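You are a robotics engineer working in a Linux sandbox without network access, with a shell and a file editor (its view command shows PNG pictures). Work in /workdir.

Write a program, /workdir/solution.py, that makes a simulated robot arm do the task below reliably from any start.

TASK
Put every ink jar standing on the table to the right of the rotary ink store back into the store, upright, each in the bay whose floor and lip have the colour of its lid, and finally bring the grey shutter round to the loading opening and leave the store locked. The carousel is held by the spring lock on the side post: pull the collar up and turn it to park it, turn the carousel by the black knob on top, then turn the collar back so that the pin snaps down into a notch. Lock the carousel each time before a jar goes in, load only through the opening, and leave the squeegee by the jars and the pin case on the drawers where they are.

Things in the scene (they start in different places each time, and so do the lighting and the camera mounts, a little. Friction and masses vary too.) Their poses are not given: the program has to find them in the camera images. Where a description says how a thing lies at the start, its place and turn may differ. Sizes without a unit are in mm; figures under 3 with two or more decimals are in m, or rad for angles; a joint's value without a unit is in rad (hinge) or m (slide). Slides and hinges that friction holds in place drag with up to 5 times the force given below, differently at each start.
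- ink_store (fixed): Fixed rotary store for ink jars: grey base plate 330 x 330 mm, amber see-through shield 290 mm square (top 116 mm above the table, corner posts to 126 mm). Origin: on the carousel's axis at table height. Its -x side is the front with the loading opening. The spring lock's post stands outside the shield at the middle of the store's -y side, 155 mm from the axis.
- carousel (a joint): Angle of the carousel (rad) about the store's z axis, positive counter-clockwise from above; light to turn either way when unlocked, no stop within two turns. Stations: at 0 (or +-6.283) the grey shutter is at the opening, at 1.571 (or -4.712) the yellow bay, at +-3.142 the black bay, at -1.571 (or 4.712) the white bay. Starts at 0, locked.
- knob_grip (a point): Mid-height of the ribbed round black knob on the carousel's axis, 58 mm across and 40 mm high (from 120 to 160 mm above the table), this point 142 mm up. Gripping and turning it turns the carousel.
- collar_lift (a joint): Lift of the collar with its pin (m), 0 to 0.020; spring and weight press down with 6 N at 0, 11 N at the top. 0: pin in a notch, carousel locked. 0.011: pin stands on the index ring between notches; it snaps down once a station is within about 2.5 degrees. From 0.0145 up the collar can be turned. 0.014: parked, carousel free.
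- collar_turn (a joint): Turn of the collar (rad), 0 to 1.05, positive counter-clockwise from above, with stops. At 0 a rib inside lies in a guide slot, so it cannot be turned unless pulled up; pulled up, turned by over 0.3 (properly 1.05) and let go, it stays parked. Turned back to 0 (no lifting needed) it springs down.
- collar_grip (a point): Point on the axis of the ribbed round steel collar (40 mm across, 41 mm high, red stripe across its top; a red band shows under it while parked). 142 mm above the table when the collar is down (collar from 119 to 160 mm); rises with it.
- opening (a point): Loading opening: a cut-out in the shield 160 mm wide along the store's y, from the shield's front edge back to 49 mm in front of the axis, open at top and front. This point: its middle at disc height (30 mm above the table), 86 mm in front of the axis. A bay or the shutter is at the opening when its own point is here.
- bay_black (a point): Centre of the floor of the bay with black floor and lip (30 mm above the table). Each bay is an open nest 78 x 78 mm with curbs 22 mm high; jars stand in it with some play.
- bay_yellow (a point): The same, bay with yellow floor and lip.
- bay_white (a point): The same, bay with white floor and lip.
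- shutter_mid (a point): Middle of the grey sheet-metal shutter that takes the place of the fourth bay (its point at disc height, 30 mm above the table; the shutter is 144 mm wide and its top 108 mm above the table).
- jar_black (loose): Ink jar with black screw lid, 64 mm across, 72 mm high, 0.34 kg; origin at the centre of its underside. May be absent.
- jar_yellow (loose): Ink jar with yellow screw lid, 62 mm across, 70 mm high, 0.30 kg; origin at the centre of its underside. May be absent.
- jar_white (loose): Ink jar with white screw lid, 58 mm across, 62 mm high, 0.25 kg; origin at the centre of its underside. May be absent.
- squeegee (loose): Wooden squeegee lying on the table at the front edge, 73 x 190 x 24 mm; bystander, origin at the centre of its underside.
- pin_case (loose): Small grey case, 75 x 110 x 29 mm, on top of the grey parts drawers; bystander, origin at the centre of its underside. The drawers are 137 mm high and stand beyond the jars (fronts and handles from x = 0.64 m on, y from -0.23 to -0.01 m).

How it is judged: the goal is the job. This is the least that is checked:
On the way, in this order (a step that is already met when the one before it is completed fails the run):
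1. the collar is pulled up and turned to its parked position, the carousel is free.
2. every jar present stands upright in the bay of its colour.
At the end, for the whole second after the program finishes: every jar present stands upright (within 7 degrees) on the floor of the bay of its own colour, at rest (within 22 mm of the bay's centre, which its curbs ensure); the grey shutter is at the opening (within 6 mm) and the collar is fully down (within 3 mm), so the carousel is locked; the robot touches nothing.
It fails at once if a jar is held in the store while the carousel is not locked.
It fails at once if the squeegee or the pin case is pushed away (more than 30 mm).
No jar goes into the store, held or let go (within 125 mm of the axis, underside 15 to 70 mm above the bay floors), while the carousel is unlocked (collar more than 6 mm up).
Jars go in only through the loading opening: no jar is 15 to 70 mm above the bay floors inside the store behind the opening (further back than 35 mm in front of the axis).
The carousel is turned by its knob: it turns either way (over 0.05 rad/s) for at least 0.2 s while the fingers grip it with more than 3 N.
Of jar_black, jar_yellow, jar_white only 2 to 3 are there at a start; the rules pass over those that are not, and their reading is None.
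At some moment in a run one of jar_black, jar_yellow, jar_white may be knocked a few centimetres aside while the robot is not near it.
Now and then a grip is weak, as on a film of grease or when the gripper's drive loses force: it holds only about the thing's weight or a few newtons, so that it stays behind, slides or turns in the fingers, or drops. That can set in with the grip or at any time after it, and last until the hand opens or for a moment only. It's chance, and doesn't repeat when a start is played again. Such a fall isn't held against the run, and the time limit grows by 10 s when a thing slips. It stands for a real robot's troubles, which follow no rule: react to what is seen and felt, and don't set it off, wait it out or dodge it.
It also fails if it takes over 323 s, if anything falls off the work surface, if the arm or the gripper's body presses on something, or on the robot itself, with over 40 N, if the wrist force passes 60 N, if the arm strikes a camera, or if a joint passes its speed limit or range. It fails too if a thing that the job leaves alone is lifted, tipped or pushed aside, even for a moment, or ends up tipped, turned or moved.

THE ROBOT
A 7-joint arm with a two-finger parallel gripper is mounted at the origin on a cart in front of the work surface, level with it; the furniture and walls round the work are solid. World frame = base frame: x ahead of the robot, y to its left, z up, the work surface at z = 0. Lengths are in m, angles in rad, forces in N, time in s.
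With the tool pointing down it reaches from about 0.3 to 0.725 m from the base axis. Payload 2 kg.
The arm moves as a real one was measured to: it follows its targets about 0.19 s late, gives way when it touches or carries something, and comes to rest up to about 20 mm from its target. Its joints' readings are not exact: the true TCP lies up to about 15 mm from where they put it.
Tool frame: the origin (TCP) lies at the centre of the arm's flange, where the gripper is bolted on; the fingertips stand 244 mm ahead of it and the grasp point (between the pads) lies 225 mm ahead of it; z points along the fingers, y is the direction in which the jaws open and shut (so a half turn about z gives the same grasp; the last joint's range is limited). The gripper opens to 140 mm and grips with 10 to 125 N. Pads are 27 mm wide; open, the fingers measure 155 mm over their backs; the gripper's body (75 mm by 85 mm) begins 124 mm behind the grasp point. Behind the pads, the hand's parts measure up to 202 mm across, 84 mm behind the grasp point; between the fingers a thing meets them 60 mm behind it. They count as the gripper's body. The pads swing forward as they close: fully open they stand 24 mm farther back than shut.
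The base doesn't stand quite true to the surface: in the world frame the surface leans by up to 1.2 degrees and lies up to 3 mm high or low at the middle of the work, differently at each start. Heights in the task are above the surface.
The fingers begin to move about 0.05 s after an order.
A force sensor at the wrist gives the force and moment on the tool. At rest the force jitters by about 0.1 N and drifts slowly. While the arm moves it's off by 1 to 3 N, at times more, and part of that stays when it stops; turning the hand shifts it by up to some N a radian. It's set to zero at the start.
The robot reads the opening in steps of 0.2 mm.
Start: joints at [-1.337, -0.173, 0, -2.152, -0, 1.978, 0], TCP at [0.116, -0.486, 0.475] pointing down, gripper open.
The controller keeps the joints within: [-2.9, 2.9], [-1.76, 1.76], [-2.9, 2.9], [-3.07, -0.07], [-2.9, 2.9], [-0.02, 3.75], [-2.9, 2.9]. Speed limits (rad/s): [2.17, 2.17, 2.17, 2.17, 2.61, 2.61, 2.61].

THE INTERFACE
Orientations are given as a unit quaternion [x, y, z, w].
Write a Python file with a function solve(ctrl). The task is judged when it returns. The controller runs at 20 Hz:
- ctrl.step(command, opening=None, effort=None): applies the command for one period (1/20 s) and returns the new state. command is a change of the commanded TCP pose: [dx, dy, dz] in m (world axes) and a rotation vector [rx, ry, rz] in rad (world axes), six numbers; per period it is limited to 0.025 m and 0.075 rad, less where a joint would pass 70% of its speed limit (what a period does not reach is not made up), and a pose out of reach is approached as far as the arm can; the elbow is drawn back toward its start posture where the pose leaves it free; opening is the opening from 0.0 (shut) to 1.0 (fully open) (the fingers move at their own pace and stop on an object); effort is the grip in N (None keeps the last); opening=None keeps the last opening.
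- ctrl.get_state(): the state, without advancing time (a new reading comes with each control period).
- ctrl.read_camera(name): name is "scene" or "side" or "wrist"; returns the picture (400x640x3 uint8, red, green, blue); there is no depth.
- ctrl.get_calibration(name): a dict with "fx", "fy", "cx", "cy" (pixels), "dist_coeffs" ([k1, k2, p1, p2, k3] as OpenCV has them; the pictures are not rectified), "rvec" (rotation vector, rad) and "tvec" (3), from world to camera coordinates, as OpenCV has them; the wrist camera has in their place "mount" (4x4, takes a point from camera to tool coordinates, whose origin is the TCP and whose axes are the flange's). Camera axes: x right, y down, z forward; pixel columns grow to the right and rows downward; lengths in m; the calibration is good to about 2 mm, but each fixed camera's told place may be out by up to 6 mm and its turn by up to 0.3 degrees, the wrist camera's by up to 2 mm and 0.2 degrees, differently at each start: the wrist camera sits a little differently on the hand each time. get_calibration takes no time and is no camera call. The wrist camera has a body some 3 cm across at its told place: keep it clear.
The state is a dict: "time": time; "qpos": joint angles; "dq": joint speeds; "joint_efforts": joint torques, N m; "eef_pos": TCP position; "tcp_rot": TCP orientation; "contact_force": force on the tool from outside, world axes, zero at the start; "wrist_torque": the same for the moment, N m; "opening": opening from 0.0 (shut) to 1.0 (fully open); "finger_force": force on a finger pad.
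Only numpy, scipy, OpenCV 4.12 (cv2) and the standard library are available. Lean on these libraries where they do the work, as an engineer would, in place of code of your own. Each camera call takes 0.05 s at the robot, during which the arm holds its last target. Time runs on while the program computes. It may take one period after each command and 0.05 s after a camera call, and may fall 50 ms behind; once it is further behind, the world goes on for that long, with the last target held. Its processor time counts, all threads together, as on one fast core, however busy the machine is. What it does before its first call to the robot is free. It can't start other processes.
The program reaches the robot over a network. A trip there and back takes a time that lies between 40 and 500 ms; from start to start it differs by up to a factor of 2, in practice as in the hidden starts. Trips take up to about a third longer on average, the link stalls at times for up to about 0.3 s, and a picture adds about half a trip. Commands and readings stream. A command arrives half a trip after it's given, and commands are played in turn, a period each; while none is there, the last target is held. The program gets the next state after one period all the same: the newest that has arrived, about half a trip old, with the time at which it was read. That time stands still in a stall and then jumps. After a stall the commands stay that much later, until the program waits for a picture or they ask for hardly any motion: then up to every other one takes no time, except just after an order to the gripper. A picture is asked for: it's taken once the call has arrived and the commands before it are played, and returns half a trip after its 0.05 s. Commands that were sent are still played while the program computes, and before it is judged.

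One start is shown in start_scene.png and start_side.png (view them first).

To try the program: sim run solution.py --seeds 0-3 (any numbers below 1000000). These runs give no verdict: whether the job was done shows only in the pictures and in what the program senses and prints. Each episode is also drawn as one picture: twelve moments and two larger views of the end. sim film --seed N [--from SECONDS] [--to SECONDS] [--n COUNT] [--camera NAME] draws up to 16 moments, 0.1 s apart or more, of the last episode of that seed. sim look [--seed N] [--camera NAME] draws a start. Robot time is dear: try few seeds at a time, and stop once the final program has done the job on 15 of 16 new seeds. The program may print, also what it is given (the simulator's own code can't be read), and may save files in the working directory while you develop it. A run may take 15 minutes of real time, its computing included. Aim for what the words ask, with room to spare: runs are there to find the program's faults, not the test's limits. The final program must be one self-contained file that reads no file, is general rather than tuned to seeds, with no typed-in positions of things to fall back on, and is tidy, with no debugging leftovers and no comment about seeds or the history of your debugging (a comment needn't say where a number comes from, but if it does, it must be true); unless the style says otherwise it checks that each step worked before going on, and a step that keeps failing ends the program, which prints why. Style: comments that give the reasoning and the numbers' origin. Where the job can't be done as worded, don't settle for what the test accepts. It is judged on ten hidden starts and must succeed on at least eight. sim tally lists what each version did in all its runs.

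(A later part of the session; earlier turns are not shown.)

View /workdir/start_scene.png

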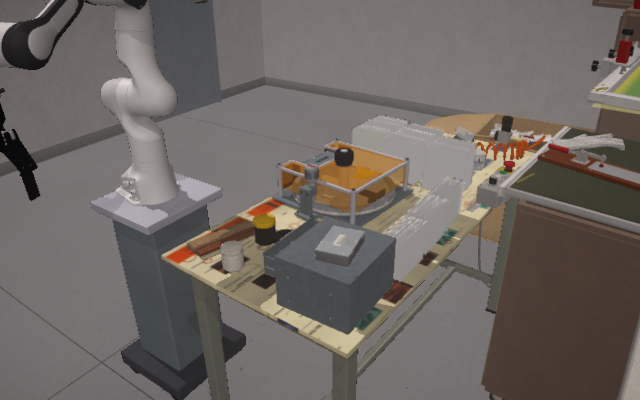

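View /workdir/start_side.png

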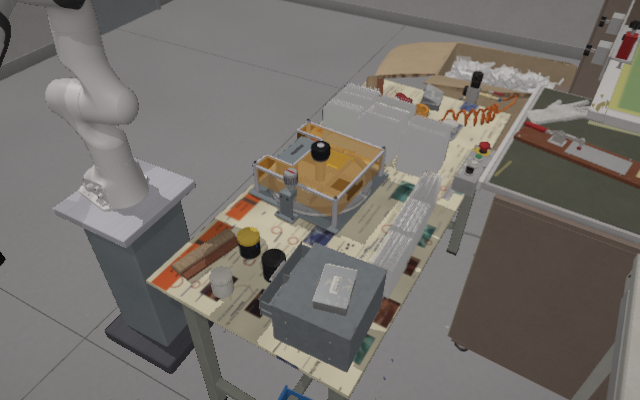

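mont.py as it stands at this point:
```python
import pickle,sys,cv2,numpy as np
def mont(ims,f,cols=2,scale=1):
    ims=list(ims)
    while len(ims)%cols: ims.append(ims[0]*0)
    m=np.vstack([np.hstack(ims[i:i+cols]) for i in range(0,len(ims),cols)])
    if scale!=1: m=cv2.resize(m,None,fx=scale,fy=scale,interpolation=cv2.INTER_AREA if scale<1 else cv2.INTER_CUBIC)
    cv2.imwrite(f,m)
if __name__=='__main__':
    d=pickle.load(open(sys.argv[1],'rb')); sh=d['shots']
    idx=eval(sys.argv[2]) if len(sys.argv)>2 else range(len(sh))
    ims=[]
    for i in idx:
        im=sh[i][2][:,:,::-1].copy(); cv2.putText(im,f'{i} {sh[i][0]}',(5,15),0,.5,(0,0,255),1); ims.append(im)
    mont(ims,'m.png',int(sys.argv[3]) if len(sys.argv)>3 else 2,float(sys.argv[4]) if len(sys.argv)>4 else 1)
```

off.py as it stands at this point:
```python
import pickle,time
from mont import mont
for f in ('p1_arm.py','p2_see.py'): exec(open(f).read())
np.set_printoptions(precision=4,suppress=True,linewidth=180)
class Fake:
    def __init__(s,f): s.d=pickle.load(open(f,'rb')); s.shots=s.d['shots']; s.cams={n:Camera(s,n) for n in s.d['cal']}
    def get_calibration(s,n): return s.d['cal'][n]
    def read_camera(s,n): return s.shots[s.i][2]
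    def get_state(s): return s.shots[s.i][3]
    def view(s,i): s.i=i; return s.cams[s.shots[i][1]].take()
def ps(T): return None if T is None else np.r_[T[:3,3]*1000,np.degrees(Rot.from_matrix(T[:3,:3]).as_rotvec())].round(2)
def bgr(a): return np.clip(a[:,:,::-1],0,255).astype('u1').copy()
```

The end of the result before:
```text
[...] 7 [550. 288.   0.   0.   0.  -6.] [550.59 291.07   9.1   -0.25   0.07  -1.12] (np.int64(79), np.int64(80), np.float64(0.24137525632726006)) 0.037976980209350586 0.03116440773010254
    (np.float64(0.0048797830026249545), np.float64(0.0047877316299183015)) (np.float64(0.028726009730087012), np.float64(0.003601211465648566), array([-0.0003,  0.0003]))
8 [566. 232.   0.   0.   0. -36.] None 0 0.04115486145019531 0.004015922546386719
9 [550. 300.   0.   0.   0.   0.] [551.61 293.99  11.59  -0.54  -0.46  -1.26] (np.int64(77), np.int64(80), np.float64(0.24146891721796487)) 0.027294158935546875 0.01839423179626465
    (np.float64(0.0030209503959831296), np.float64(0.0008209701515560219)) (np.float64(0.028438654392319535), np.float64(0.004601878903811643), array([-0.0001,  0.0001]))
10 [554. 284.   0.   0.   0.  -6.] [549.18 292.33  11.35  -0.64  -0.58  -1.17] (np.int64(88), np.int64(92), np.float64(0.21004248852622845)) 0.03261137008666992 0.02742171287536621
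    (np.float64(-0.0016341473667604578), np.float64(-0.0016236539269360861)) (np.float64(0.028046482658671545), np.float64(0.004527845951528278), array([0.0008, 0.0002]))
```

```bash
cd /workdir; cat > rec.py <<'E'

import pickle as _pk, zlib as _z
class Rec:
    def __init__(s,c): s.c=c; s.log=[]; s.shots=[]; s.tag=''
    def step(s,cmd,opening=None,effort=None):
        st=s.c.step(cmd,opening=opening,effort=effort); a=getattr(s,'arm',None)
        s.log.append((st,None if a is None else a.goal,opening,effort,None if a is None else a.trim.copy())); return st
    def get_state(s): return s.c.get_state()
    def get_calibration(s,n): return s.c.get_calibration(n)
    def read_camera(s,n):
        im=s.c.read_camera(n); s.shots.append(('%.1f %s'%(s.c.get_state()['time'],s.tag),n,im,s.c.get_state())); return im
    def save(s,name):
        cal={n:s.c.get_calibration(n) for n in('scene','side','wrist')}
        f='d/%s_%04x.pkl'%(name,_z.crc32(np.asarray(cal['side']['tvec']).tobytes())&0xffff)
        _pk.dump(dict(shots=s.shots,log=s.log,cal=cal),open(f,'wb')); print('saved',f)
def ps(T): return None if T is None else np.r_[T[:3,3]*1000,np.degrees(Rot.from_matrix(T[:3,:3]).as_rotvec())].round(1)
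np.set_printoptions(precision=3,suppress=True,linewidth=180)
E
cat p1_arm.py p2_see.py rec.py - > e3.py <<'E'
def solve(c):
    c=Rec(c)
    try: run(c)
    finally: c.save('e3')
def run(c):
    side,wrist=Camera(c,'side'),Camera(c,'wrist'); a=Arm(c); c.arm=a
    S=match_store(side.take(),(.5,0),.4)
    def rep(t): print('%6.2f'%a.time,t,'err',(difference(a.grasp,a.goal)*1000).round(1),'F',a.state['contact_force'].round(1),'Tz %.2f'%a.state['wrist_torque'][2],'w %.1f'%(a.width*1000),'ff %.1f'%a.state['finger_force'],'trim',(a.trim*1000).round(1))
    def go(p,yaw,**k): a.move(S@hand_down(p,yaw),**k)
    def look(first=False):
        nonlocal S
        a.set_width(.14); go((.01,0,.26),0); a.settle(4*MM); v=wrist.take()
        S=fit_store(v,match_store(v,S[:3,3],.06) if first else S); w=v.in_frame(S)
        print('LOOK %.1f'%a.time,ps(S),np.array(v.quality),find_stripe(w))
    a.move(hand_down((.45,-.12,.30),0)); a.settle(4*MM); rep('jars'); wrist.take()
    look(True); look()
    def grab(xy,yaw,w,eff):
        a.set_width(w); go((*xy,.20),yaw); a.settle(3*MM); rep('above'); go((*xy,.147),yaw); a.settle(); rep('down'); wrist.take()
        a.set_width(0,eff); a.wait_for_fingers(); rep('grip')
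    def free(xy,yaw,w):
        a.load=0; a.set_width(w); a.wait_for_fingers(); rep('open'); go((*xy,.20),yaw)
    def park():
        grab(COLLAR_XY,-.55,.08,40)
        a.load=10; go((*COLLAR_XY,.167),-.55); a.hold(.5); rep('lift'); a.hold(.5); rep('lift')
        go((*COLLAR_XY,.167),.55); a.hold(.5); rep('turn'); a.load=0; go((*COLLAR_XY,.161),.55); a.hold(.3); rep('low'); free(COLLAR_XY,.55,.08); look()
    def lock():
        grab(COLLAR_XY,.55,.08,20)
        go((*COLLAR_XY,.147),-.62); a.hold(.5); rep('turn');  free(COLLAR_XY,-.62,.08); look()
    def knob(an):
        grab((0,0),-an/2,.095,30); q=a.state['qpos'][6]; y=yaw_of(a.grasp); go((0,0,.147),an/2); a.hold(.6); rep('turn'); print('   turned',np.degrees(wrap(yaw_of(a.grasp)-y))); free((0,0),an/2,.095); look()
    park(); knob(.5); lock(); park(); knob(np.pi/2-.5); lock(); park(); knob(np.pi/2); knob(np.pi/2); knob(.8)
E
sim run e3.py --seeds 2
```

```text
seed 2: ran (100.72 s, 0.08 s of it while the program computed)
  peaks (forces smoothed over 0.04 s; joint_speed as a share of its limit): {'wrist_N': 19.18, 'joint_speed': 0.5}
  printed:
      3.06 jars err [-0.9 -1.2  0.3  2.2 -3.  -3.6] F [-0.3  0.2 -0.1] Tz -0.01 w 140.0 ff 0.0 trim [0. 0. 0. 0. 0. 0.]
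    LOOK 6.1 [577.6 267.   12.7   0.1  -1.9   6.7] [141.    143.      0.196] (np.float64(-0.0007962755672099309), np.float64(-0.0008057283526126113))
    LOOK 7.2 [576.3 269.9  11.8   0.3  -1.7   6.9] [155.    157.      0.185] (np.float64(-0.0007823591156057852), np.float64(0.0029581808605270155))
      9.16 above err [ 1.1 -1.1 -0.3 -2.9  1.6  2. ] F [ 0.2  0.2 -0.3] Tz 0.01 w 80.0 ff 0.0 trim [0. 0. 0. 0. 0. 0.]
     10.56 down err [ 1.  -0.7 -0.3 -1.4 -1.6  2.2] F [ 0.   0.3 -0.1] Tz -0.01 w 80.0 ff 0.0 trim [-0.2  0.1  0.9  0.5 -0.9 -0.5]
     11.32 grip err [ 0.5 -1.3  0.3 -1.1 -0.7  0.6] F [ 0.7 -0.5 -1.7] Tz 0.06 w 37.8 ff 40.5 trim [-0.2  0.1  0.9  0.5 -0.9 -0.5]
     12.18 lift err [ 1.3 -1.2 -0.7 -1.4  0.2  0.6] F [  0.3  -1.1 -10.5] Tz 0.02 w 37.8 ff 40.1 trim [-0.2  0.1  0.9  0.5 -0.9 -0.5]
     12.68 lift err [ 1.4 -1.2 -0.7 -1.4  0.2  0.5] F [  0.3  -1.2 -10.4] Tz 0.03 w 37.8 ff 40.1 trim [-0.2  0.1  0.9  0.5 -0.9 -0.5]
     14.43 turn err [  0.8  -0.6  -1.1   0.7   1.5 -27.7] F [ -0.6   0.4 -10.1] Tz -0.76 w 37.8 ff 40.1 trim [-0.2  0.1  0.9  0.5 -0.9 -0.5]
     14.97 low err [ -0.1  -1.    0.3   1.1  -0.1 -27.9] F [ 0.3  0.5 -0.2] Tz -0.77 w 37.8 ff 41.1 trim [-0.2  0.1  0.9  0.5 -0.9 -0.5]
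     15.53 open err [-0.3 -0.8 -0.3  0.1  0.7 -1.3] F [-0.4  0.9  0.3] Tz -0.00 w 80.0 ff 0.0 trim [-0.2  0.1  0.9  0.5 -0.9 -0.5]
    LOOK 17.7 [576.8 268.9  13.1   0.4  -1.8   6.7] [150.   150.     0.18] (np.float64(0.013433599523400369), np.float64(1.0499856542768056))
     19.14 above err [-0.3 -1.  -0.8 -1.6  0.4 -2.6] F [-0.1  0.6 -0.3] Tz -0.01 w 95.1 ff 0.0 trim [-0.2  0.1  0.9  0.5 -0.9 -0.5]
     20.59 down err [ 0.9  0.8  0.5  1.  -2.2 -1.8] F [-0.1  0.3 -0.1] Tz 0.00 w 95.1 ff 0.0 trim [-0.4  0.1  1.6  0.8 -1.6  0.1]
     21.36 grip err [ 1.1  0.7  1.   1.4 -2.6 -1.8] F [ 2.   1.5 -2. ] Tz -0.01 w 55.9 ff 35.2 trim [-0.4  0.1  1.6  0.8 -1.6  0.1]
     22.56 turn err [ 0.8  2.3  1.   2.4 -3.5  0.2] F [ 4.1  3.2 -4. ] Tz -0.10 w 55.9 ff 34.9 trim [-0.4  0.1  1.6  0.8 -1.6  0.1]
       turned 28.77255632762812
     23.11 open err [-0.1  1.8 -0.   1.2 -1.1  0.1] F [-0.4  0.4  0.1] Tz -0.00 w 95.1 ff 0.0 trim [-0.4  0.1  1.6  0.8 -1.6  0.1]
    LOOK 25.0 [576.7 268.9  13.1   0.4  -1.7   6.8] [154.    154.      0.167] (np.float64(0.01341765738682757), np.float64(1.0533409758110839))
     26.97 above err [0.2 1.6 1.2 4.6 2.4 0. ] F [-0.8  0.6  0.1] Tz 0.00 w 80.0 ff 0.0 trim [-0.4  0.1  1.6  0.8 -1.6  0.1]
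     28.32 down err [ 0.5  0.7  0.5  1.5 -1.7 -0.2] F [-0.7  0.5  0.2] Tz -0.01 w 80.0 ff 0.0 trim [-0.5 -0.2  2.2  0.9 -2.4 -0.1]
     29.08 grip err [ 0.7  1.4  1.3  2.5 -2.8  0.6] F [0.5 0.9 0.7] Tz -0.07 w 39.0 ff 20.9 trim [-0.5 -0.2  2.2  0.9 -2.4 -0.1]
     30.88 turn err [ 1.5 -0.7 -2.1 -2.2 -1.5 29.7] F [ 1.3 -0.6 -2. ] Tz 0.85 w 39.0 ff 20.0 trim [-0.5 -0.2  2.2  0.9 -2.4 -0.1]
     31.43 open err [ 1.1 -0.7  1.5 -0.3 -3.1 -1.8] F [0.2 0.4 0. ] Tz -0.00 w 80.0 ff 0.0 trim [-0.5 -0.2  2.2  0.9 -2.4 -0.1]
    LOOK 33.8 [576.7 268.8  13.    0.5  -1.7   6.7] [158.    158.      0.151] (np.float64(0.009876287913925502), np.float64(0.0009545491372997539))
     35.75 above err [ 0.8  0.6  1.9 -1.4 -0.8  2.7] F [ 0.4  0.5 -0.1] Tz 0.00 w 80.0 ff 0.0 trim [-0.5 -0.2  2.2  0.9 -2.4 -0.1]
     38.45 down err [ 0.8  0.1  1.2 -0.5 -3.   1.6] F [0.1 0.3 0.1] Tz 0.01 w 80.0 ff 0.0 trim [-0.8 -0.9 -0.   4.2  4.4 -3.4]
     39.22 grip err [ 0.6 -0.3  1.1 -0.3 -1.9  0.9] F [-0.1  0.4  1.4] Tz 0.02 w 38.1 ff 41.6 trim [-0.8 -0.9 -0.   4.2  4.4 -3.4]
     40.07 lift err [ 1.1 -0.  -8.6 -0.7  4.5  1. ] F [  2.6   0.7 -18.1] Tz -0.01 w 37.8 ff 44.6 trim [-0.8 -0.9 -0.   4.2  4.4 -3.4]
     40.57 lift err [ 1.1 -0.  -8.6 -0.5  4.6  0.9] F [  2.7   0.5 -17.8] Tz -0.01 w 37.8 ff 44.6 trim [-0.8 -0.9 -0.   4.2  4.4 -3.4]
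     42.32 turn err [  1.    0.1  -8.6   5.8   6.1 -29. ] F [  1.2   0.7 -15.8] Tz -0.79 w 37.8 ff 44.6 trim [-0.8 -0.9 -0.   4.2  4.4 -3.4]
     42.87 low err [ -0.    0.   -9.1   5.8   1.8 -28.1] F [ 0.6  0.8 -6.1] Tz -0.81 w 37.8 ff 45.6 trim [-0.8 -0.9 -0.   4.2  4.4 -3.4]
     43.42 open err [-0.8  0.2 -0.2  4.7  3.8 -4.1] F [-0.2  1.   0. ] Tz 0.01 w 80.0 ff 0.0 trim [-0.8 -0.9 -0.   4.2  4.4 -3.4]
    LOOK 45.6 [576.8 268.9  13.2   0.5  -1.7   6.7] [151.    151.      0.154] (np.float64(0.01318282839171983), np.float64(1.047532357767082))
     47.13 above err [-1.4 -2.  -0.9 -2.   3.3 -4.1] F [-0.   0.2 -0.3] Tz -0.01 w 95.1 ff 0.0 trim [-0.7 -0.7  0.2  4.6  3.8 -3. ]
     48.53 down err [-0.1  0.2 -0.5  0.5  0.5 -2.1] F [0.  0.1 0.2] Tz 0.00 w 95.1 ff 0.0 trim [-0.8 -0.6  1.1  5.1  2.4 -2.3]
     49.30 grip err [ 0.3  0.1  0.3  1.  -0.5 -2.5] F [ 0.9  0.8 -1.3] Tz 0.01 w 56.1 ff 35.5 trim [-0.8 -0.6  1.1  5.1  2.4 -2.3]
     51.10 turn err [-0.2  3.1  0.3  7.2 -0.  -1.3] F [ 3.1  4.  -3.1] Tz -0.11 w 56.1 ff 35.3 trim [-0.8 -0.6  1.1  5.1  2.4 -2.3]
       turned 61.43173193589287
     51.65 open err [-1.   2.2 -0.5  5.5  3.  -1.8] F [-0.4  0.6  0.1] Tz 0.00 w 95.1 ff 0.0 trim [-0.8 -0.6  1.1  5.1  2.4 -2.3]
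    LOOK 53.5 [576.8 268.9  13.1   0.5  -1.7   6.7] [157.    157.      0.175] (np.float64(0.013412561651562266), np.float64(1.0533298937755493))
     55.42 above err [-0.9  1.5  0.6  5.5  5.6 -1.3] F [-0.8  1.  -0. ] Tz -0.00 w 80.0 ff 0.0 trim [-0.8 -0.6  1.1  5.1  2.4 -2.3]
     56.87 down err [-0.5  1.1  0.7  3.5  0.5 -1.7] F [-0.4  0.6 -0.4] Tz -0.00 w 80.0 ff 0.0 trim [-0.7 -0.8  2.   4.8  0.4 -1.9]
     57.63 grip err [ 0.3  0.6  1.1  2.4 -1.7 -0.5] F [0.2 0.8 0.9] Tz -0.07 w 39.0 ff 22.6 trim [-0.7 -0.8  2.   4.8  0.4 -1.9]
     59.43 turn err [-0.5  0.4 -8.2 -2.8  7.4 27.7] F [ 1.   1.1 -6.2] Tz 0.76 w 39.0 ff 20.4 trim [-0.7 -0.8  2.   4.8  0.4 -1.9]
     59.98 open err [-0.2  0.7  2.1  1.  -1.5 -0.5] F [0.1 0.2 0.2] Tz -0.00 w 80.0 ff 0.0 trim [-0.7 -0.8  2.   4.8  0.4 -1.9]
    LOOK 62.3 [576.7 269.   13.    0.4  -1.7   6.8] [151.    153.      0.175] (np.float64(-0.0007904864862401106), np.float64(-0.006730223636665755))
     64.25 above err [-0.1  0.3  1.6  2.1  2.6  1.8] F [ 0.1  0.5 -0.1] Tz 0.00 w 80.0 ff 0.0 trim [-0.7 -0.8  2.   4.8  0.4 -1.9]
     65.65 down err [ 0.3  0.4  1.1  0.4 -1.9  1.1] F [-0.2  0.6 -0. ] Tz -0.00 w 80.0 ff 0.0 trim [-0.7 -0.8  2.6  5.3 -0.7 -2. ]
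     66.42 grip err [ 0.4 -0.1  1.8  0.8 -2.5  0.5] F [-1.  -0.3  1.7] Tz 0.01 w 37.6 ff 40.6 trim [-0.7 -0.8  2.6  5.3 -0.7 -2. ]
     67.27 lift err [ 0.9  0.   1.9  0.9 -0.9  1.5] F [  0.   -0.1 -10.6] Tz -0.04 w 37.6 ff 39.9 trim [-0.7 -0.8  2.6  5.3 -0.7 -2. ]
     67.77 lift err [ 0.8 -0.1  1.9  1.5 -0.7  1. ] F [  0.1  -0.2 -10.6] Tz -0.01 w 37.6 ff 39.9 trim [-0.7 -0.8  2.6  5.3 -0.7 -2. ]
     69.52 turn err [  0.3  -0.    1.3   8.5   2.1 -29. ] F [ -0.6   0.3 -10. ] Tz -0.76 w 37.6 ff 40.0 trim [-0.7 -0.8  2.6  5.3 -0.7 -2. ]
     70.07 low err [ -0.2  -0.1   1.8   7.4   2.2 -28. ] F [-0.3 -0.4  0.7] Tz -0.79 w 37.6 ff 41.0 trim [-0.7 -0.8  2.6  5.3 -0.7 -2. ]
     70.62 open err [-0.8  1.   1.   6.7  2.8 -4.8] F [-0.4  0.8  0.3] Tz -0.00 w 80.0 ff 0.0 trim [-0.7 -0.8  2.6  5.3 -0.7 -2. ]
    LOOK 72.8 [576.9 268.8  13.1   0.4  -1.7   6.7] [152.    152.      0.183] (np.float64(0.013319062213339089), np.float64(1.0503934612382766))
     74.43 above err [-0.3 -1.   0.9 -2.6  0.7 -1.4] F [0.2 0.6 0.4] Tz -0.01 w 95.1 ff 0.0 trim [-0.7 -0.8  2.6  5.3 -0.7 -2. ]
     77.13 down err [ 0.4  0.3  1.3  1.8 -1.7 -2.1] F [-0.2 -0.1  0.2] Tz -0.00 w 95.1 ff 0.0 trim [-0.8 -0.6  0.2  1.7  2.3  3.2]
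     77.90 grip err [-0.3 -0.5  0.9 -0.8  0.7 -1.5] F [0.4 0.3 1.2] Tz -0.07 w 56.3 ff 36.6 trim [-0.8 -0.6  0.2  1.7  2.3  3.2]
     80.25 turn err [-0.6  3.2  0.9  5.7 -0.2  3.8] F [-1.6  2.  -0.1] Tz -0.07 w 56.3 ff 36.5 trim [-0.8 -0.6  0.2  1.7  2.3  3.2]
       turned 90.32173316016234
     80.80 open err [ 0.1 -0.  -0.4  3.4  1.5 -1. ] F [-0.5  1.   0. ] Tz 0.01 w 95.1 ff 0.0 trim [-0.8 -0.6  0.2  1.7  2.3  3.2]
    LOOK 82.8 [576.6 268.7  12.8   0.4  -1.7   6.8] [156.    156.      0.171] (np.float64(0.013413677988899725), np.float64(1.0497980869498988))
     84.47 above err [-1.3 -1.3 -1.5 -6.7  3.4  4.1] F [-0.2  0.3  0.3] Tz -0.01 w 95.1 ff 0.0 trim [-0.8 -0.6  0.2  1.7  2.3  3.2]
     85.92 down err [-0.3 -0.1 -0.3 -3.1 -0.4  2.4] F [ 0.   0.4 -0.2] Tz 0.00 w 95.1 ff 0.0 trim [-0.8 -0.7  1.1  3.   1.1  2.7]
     86.68 grip err [-0.4 -0.2  0.3 -3.1 -0.5  2.2] F [ 0.6  0.8 -0.8] Tz 0.00 w 56.5 ff 34.5 trim [-0.8 -0.7  1.1  3.   1.1  2.7]
     89.03 turn err [-0.6  3.   0.2  4.9 -0.2  3.9] F [-0.9  2.6 -1.6] Tz -0.08 w 56.5 ff 34.4 trim [-0.8 -0.7  1.1  3.   1.1  2.7]
       turned 90.11430990627616
     89.58 open err [-0.3  0.1 -0.6  2.6  2.1 -0.2] F [-0.8  0.8 -0.2] Tz -0.00 w 95.1 ff 0.0 trim [-0.8 -0.7  1.1  3.   1.1  2.7]
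    LOOK 91.6 [576.6 268.8  12.8   0.4  -1.7   6.8] [158.    158.      0.204] (np.float64(0.013389593390508353), np.float64(1.0510871666823176))
     92.95 above err [-1.4 -0.9 -0.9 -2.8  1.9  3.3] F [ 0.2  0.9 -0. ] Tz -0.00 w 95.1 ff 0.0 trim [-0.8 -0.7  1.1  3.   1.1  2.7]
     94.40 down err [ 0.3  0.1  0.6 -0.3 -2.1  2. ] F [0.1 0.6 0.2] Tz -0.00 w 95.1 ff 0.0 trim [-0.8 -0.8  2.   3.9  0.1  2.1]
     95.17 grip err [ 0.4  0.5  1.2  0.8 -1.9  1.3] F [-0.6  0.4  0.4] Tz 0.07 w 56.3 ff 35.3 trim [-0.8 -0.8  2.   3.9  0.1  2.1]
     96.67 turn err [-0.1  2.3  1.1  6.  -0.5  2.1] F [ 3.1  3.4 -2.5] Tz -0.11 w 56.3 ff 35.1 trim [-0.8 -0.8  2.   3.9  0.1  2.1]
       turned 45.89306349842719
     97.22 open err [-0.4  1.9  0.2  4.7  0.7  2.4] F [-0.8  0.8  0. ] Tz -0.00 w 95.1 ff 0.0 trim [-0.8 -0.8  2.   3.9  0.1  2.1]
    LOOK 99.1 [576.7 268.9  13.1   0.5  -1.7   6.7] [158.    158.      0.177] (np.float64(0.01349227040692988), np.float64(1.0529040029084484))
    saved d/e3_81c4.pkl
seed 2 drawn, picture: /workdir/pics/film_5_2.png
1 run
```

```bash
cd /workdir; python3 -c "
import pickle;print([(i,s[0]) for i,s in enumerate(pickle.load(open('d/e3_81c4.pkl','rb'))['shots'])])"; python3 mont.py d/e3_81c4.pkl "[1,3,4,6,7,9,15,19,21,23]" 3
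```

View /workdir/m.png

```text
[(0, '0.2 '), (1, '3.3 '), (2, '6.3 '), (3, '7.4 '), (4, '10.8 '), (5, '17.9 '), (6, '20.8 '), (7, '25.3 '), (8, '28.5 '), (9, '34.0 '), (10, '38.7 '), (11, '45.8 '), (12, '48.8 '), (13, '53.7 '), (14, '57.1 '), (15, '62.5 '), (16, '65.9 '), (17, '73.0 '), (18, '77.3 '), (19, '83.0 '), (20, '86.1 '), (21, '91.8 '), (22, '94.6 '), (23, '99.3 ')]
```

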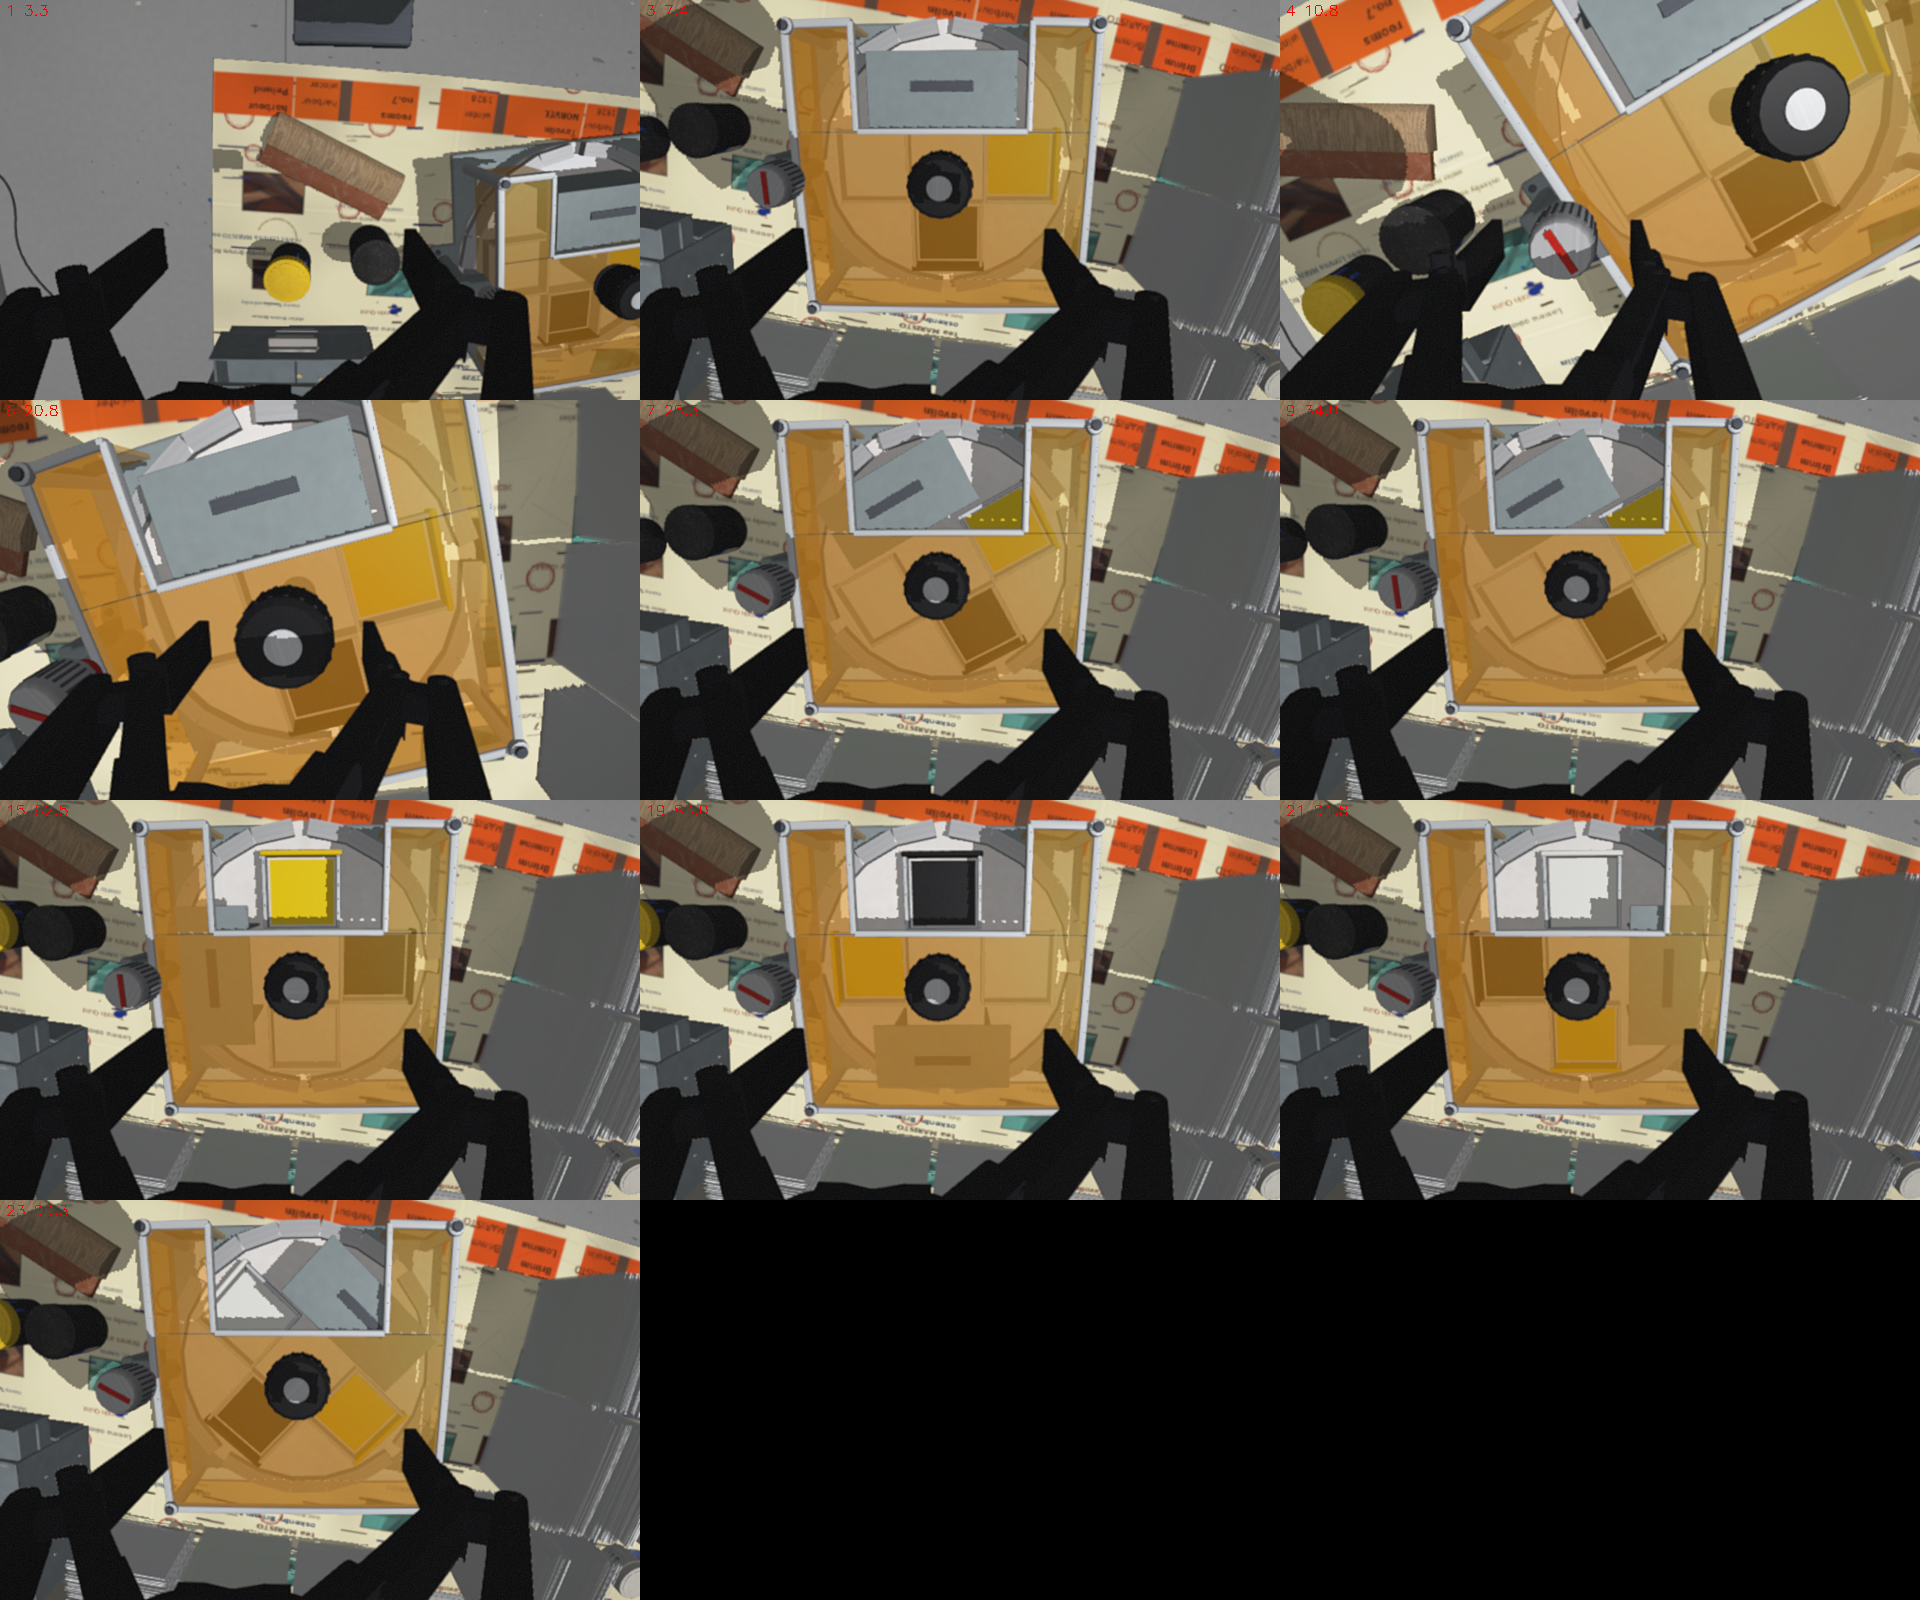

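```bash
cd /workdir; python3 -c "
from off import *
F=Fake('d/e3_81c4.pkl'); S=pose(Rot.from_rotvec(np.radians([.4,-1.7,6.7])),(.5767,.2689,.013))
out=[]
for i,z in ((3,.108),(15,.03),(15,.052),(19,.03),(19,.052),(21,.052)):
  v=F.view(i); T=fit_store(v,S); im,ax=v.in_frame(T).top_view((-.095,0,z),.08,.00025); im=bgr(im)
  for k in range(-80,81,10):
    c=320+k*4; cv2.line(im,(c,0),(c,8),(0,0,255)); cv2.line(im,(0,c),(8,c),(0,0,255)); cv2.putText(im,str(k-95),(10,c+4),0,.35,(0,0,255)); cv2.putText(im,str(k),(c-8,20),0,.35,(0,0,255))
  out.append(im)
mont(out,'m.png',3)
"
```

View /workdir/m.png

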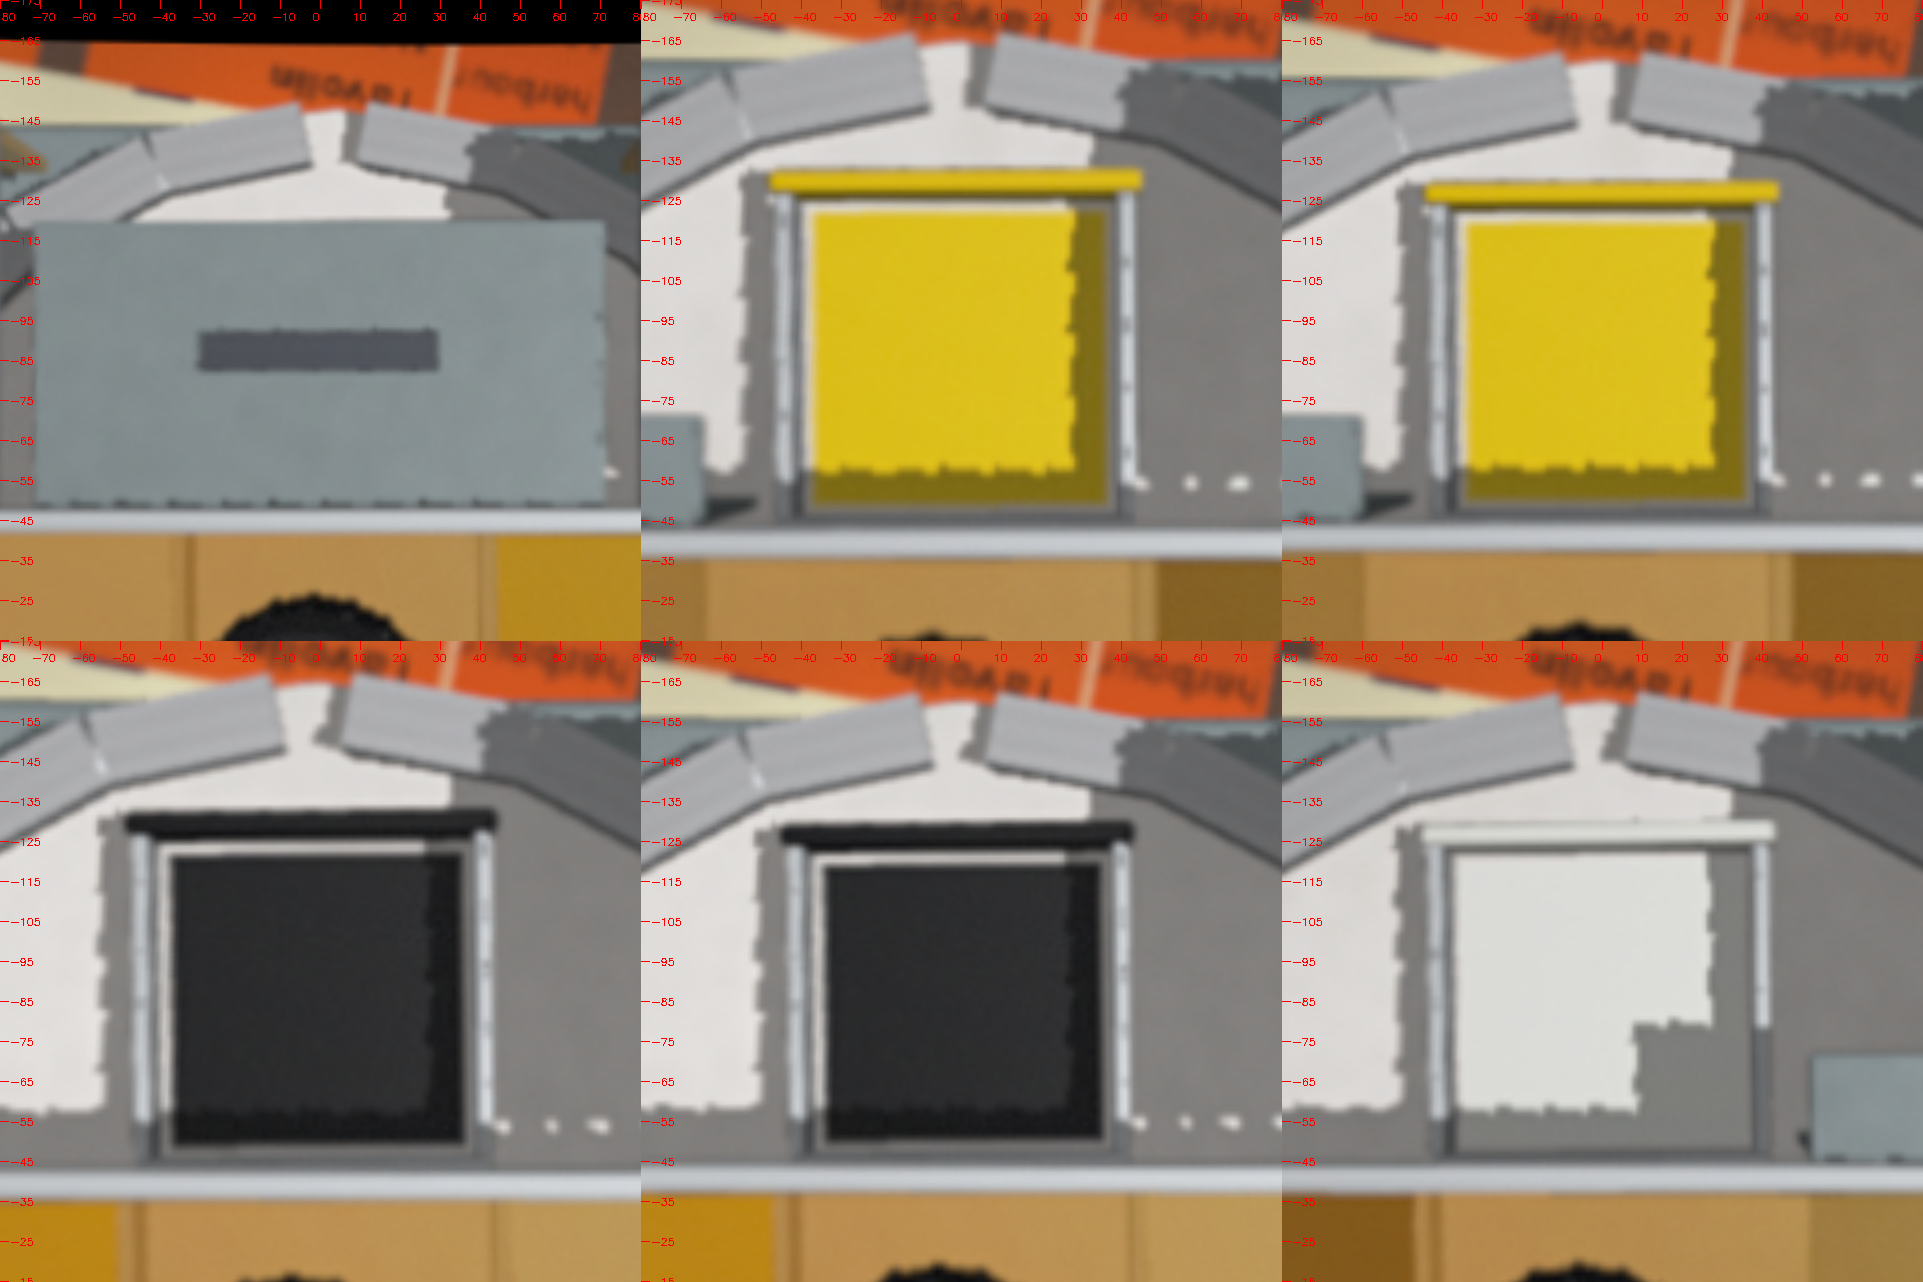

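```bash
cd /workdir; for s in $(seq 4 23); do sim look --seed $s --camera side; done | tail -1; python3 -c "
from off import *
F=Fake('d/e3_81c4.pkl'); out=[]
for k in range(6,26):
  F.shots[0]=('', 'side',cv2.imread(f'pics/look_{k}.png')[:,:,::-1].copy(),None); v=F.view(0)
  print(k-2,ps(match_store(v,(.5,0),.4)))
  im=bgr(v.top_view((.55,.05,.065),.42,.0015)[0])[100:430]; cv2.putText(im,str(k-2),(5,15),0,.6,(0,0,255),2); out.append(im)
mont(out,'m.png',4,.85)
"
```

View /workdir/m.png

```text
picture: /workdir/pics/look_25.png
4 [568. 336.   0.   0.   0.  -9.]
5 [576. 320.   0.   0.   0.   0.]
6 [548. 312.   0.   0.   0.  -9.]
7 [544. 360.   0.   0.   0. -12.]
8 [576. 244.   0.   0.   0.   3.]
9 [580. 244.   0.   0.   0.  12.]
10 [580. 312.   0.   0.   0.  -3.]
11 [572. 304.   0.   0.   0.   6.]
12 [556. 300.   0.   0.   0.   0.]
13 [544. 240.   0.   0.   0. -15.]
14 [584. 296.   0.   0.   0. -12.]
15 [560. 244.   0.   0.   0. -27.]
16 [572. 312.   0.   0.   0.  12.]
17 [584. 316.   0.   0.   0.  15.]
18 [572. 300.   0.   0.   0. -27.]
19 [568. 312.   0.   0.   0. -12.]
20 [544. 248.   0.   0.   0.  21.]
21 [604. 216.   0.   0.   0.   0.]
22 [628. 252.   0.   0.   0. -12.]
23 [568. 292.   0.   0.   0.  -3.]
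```

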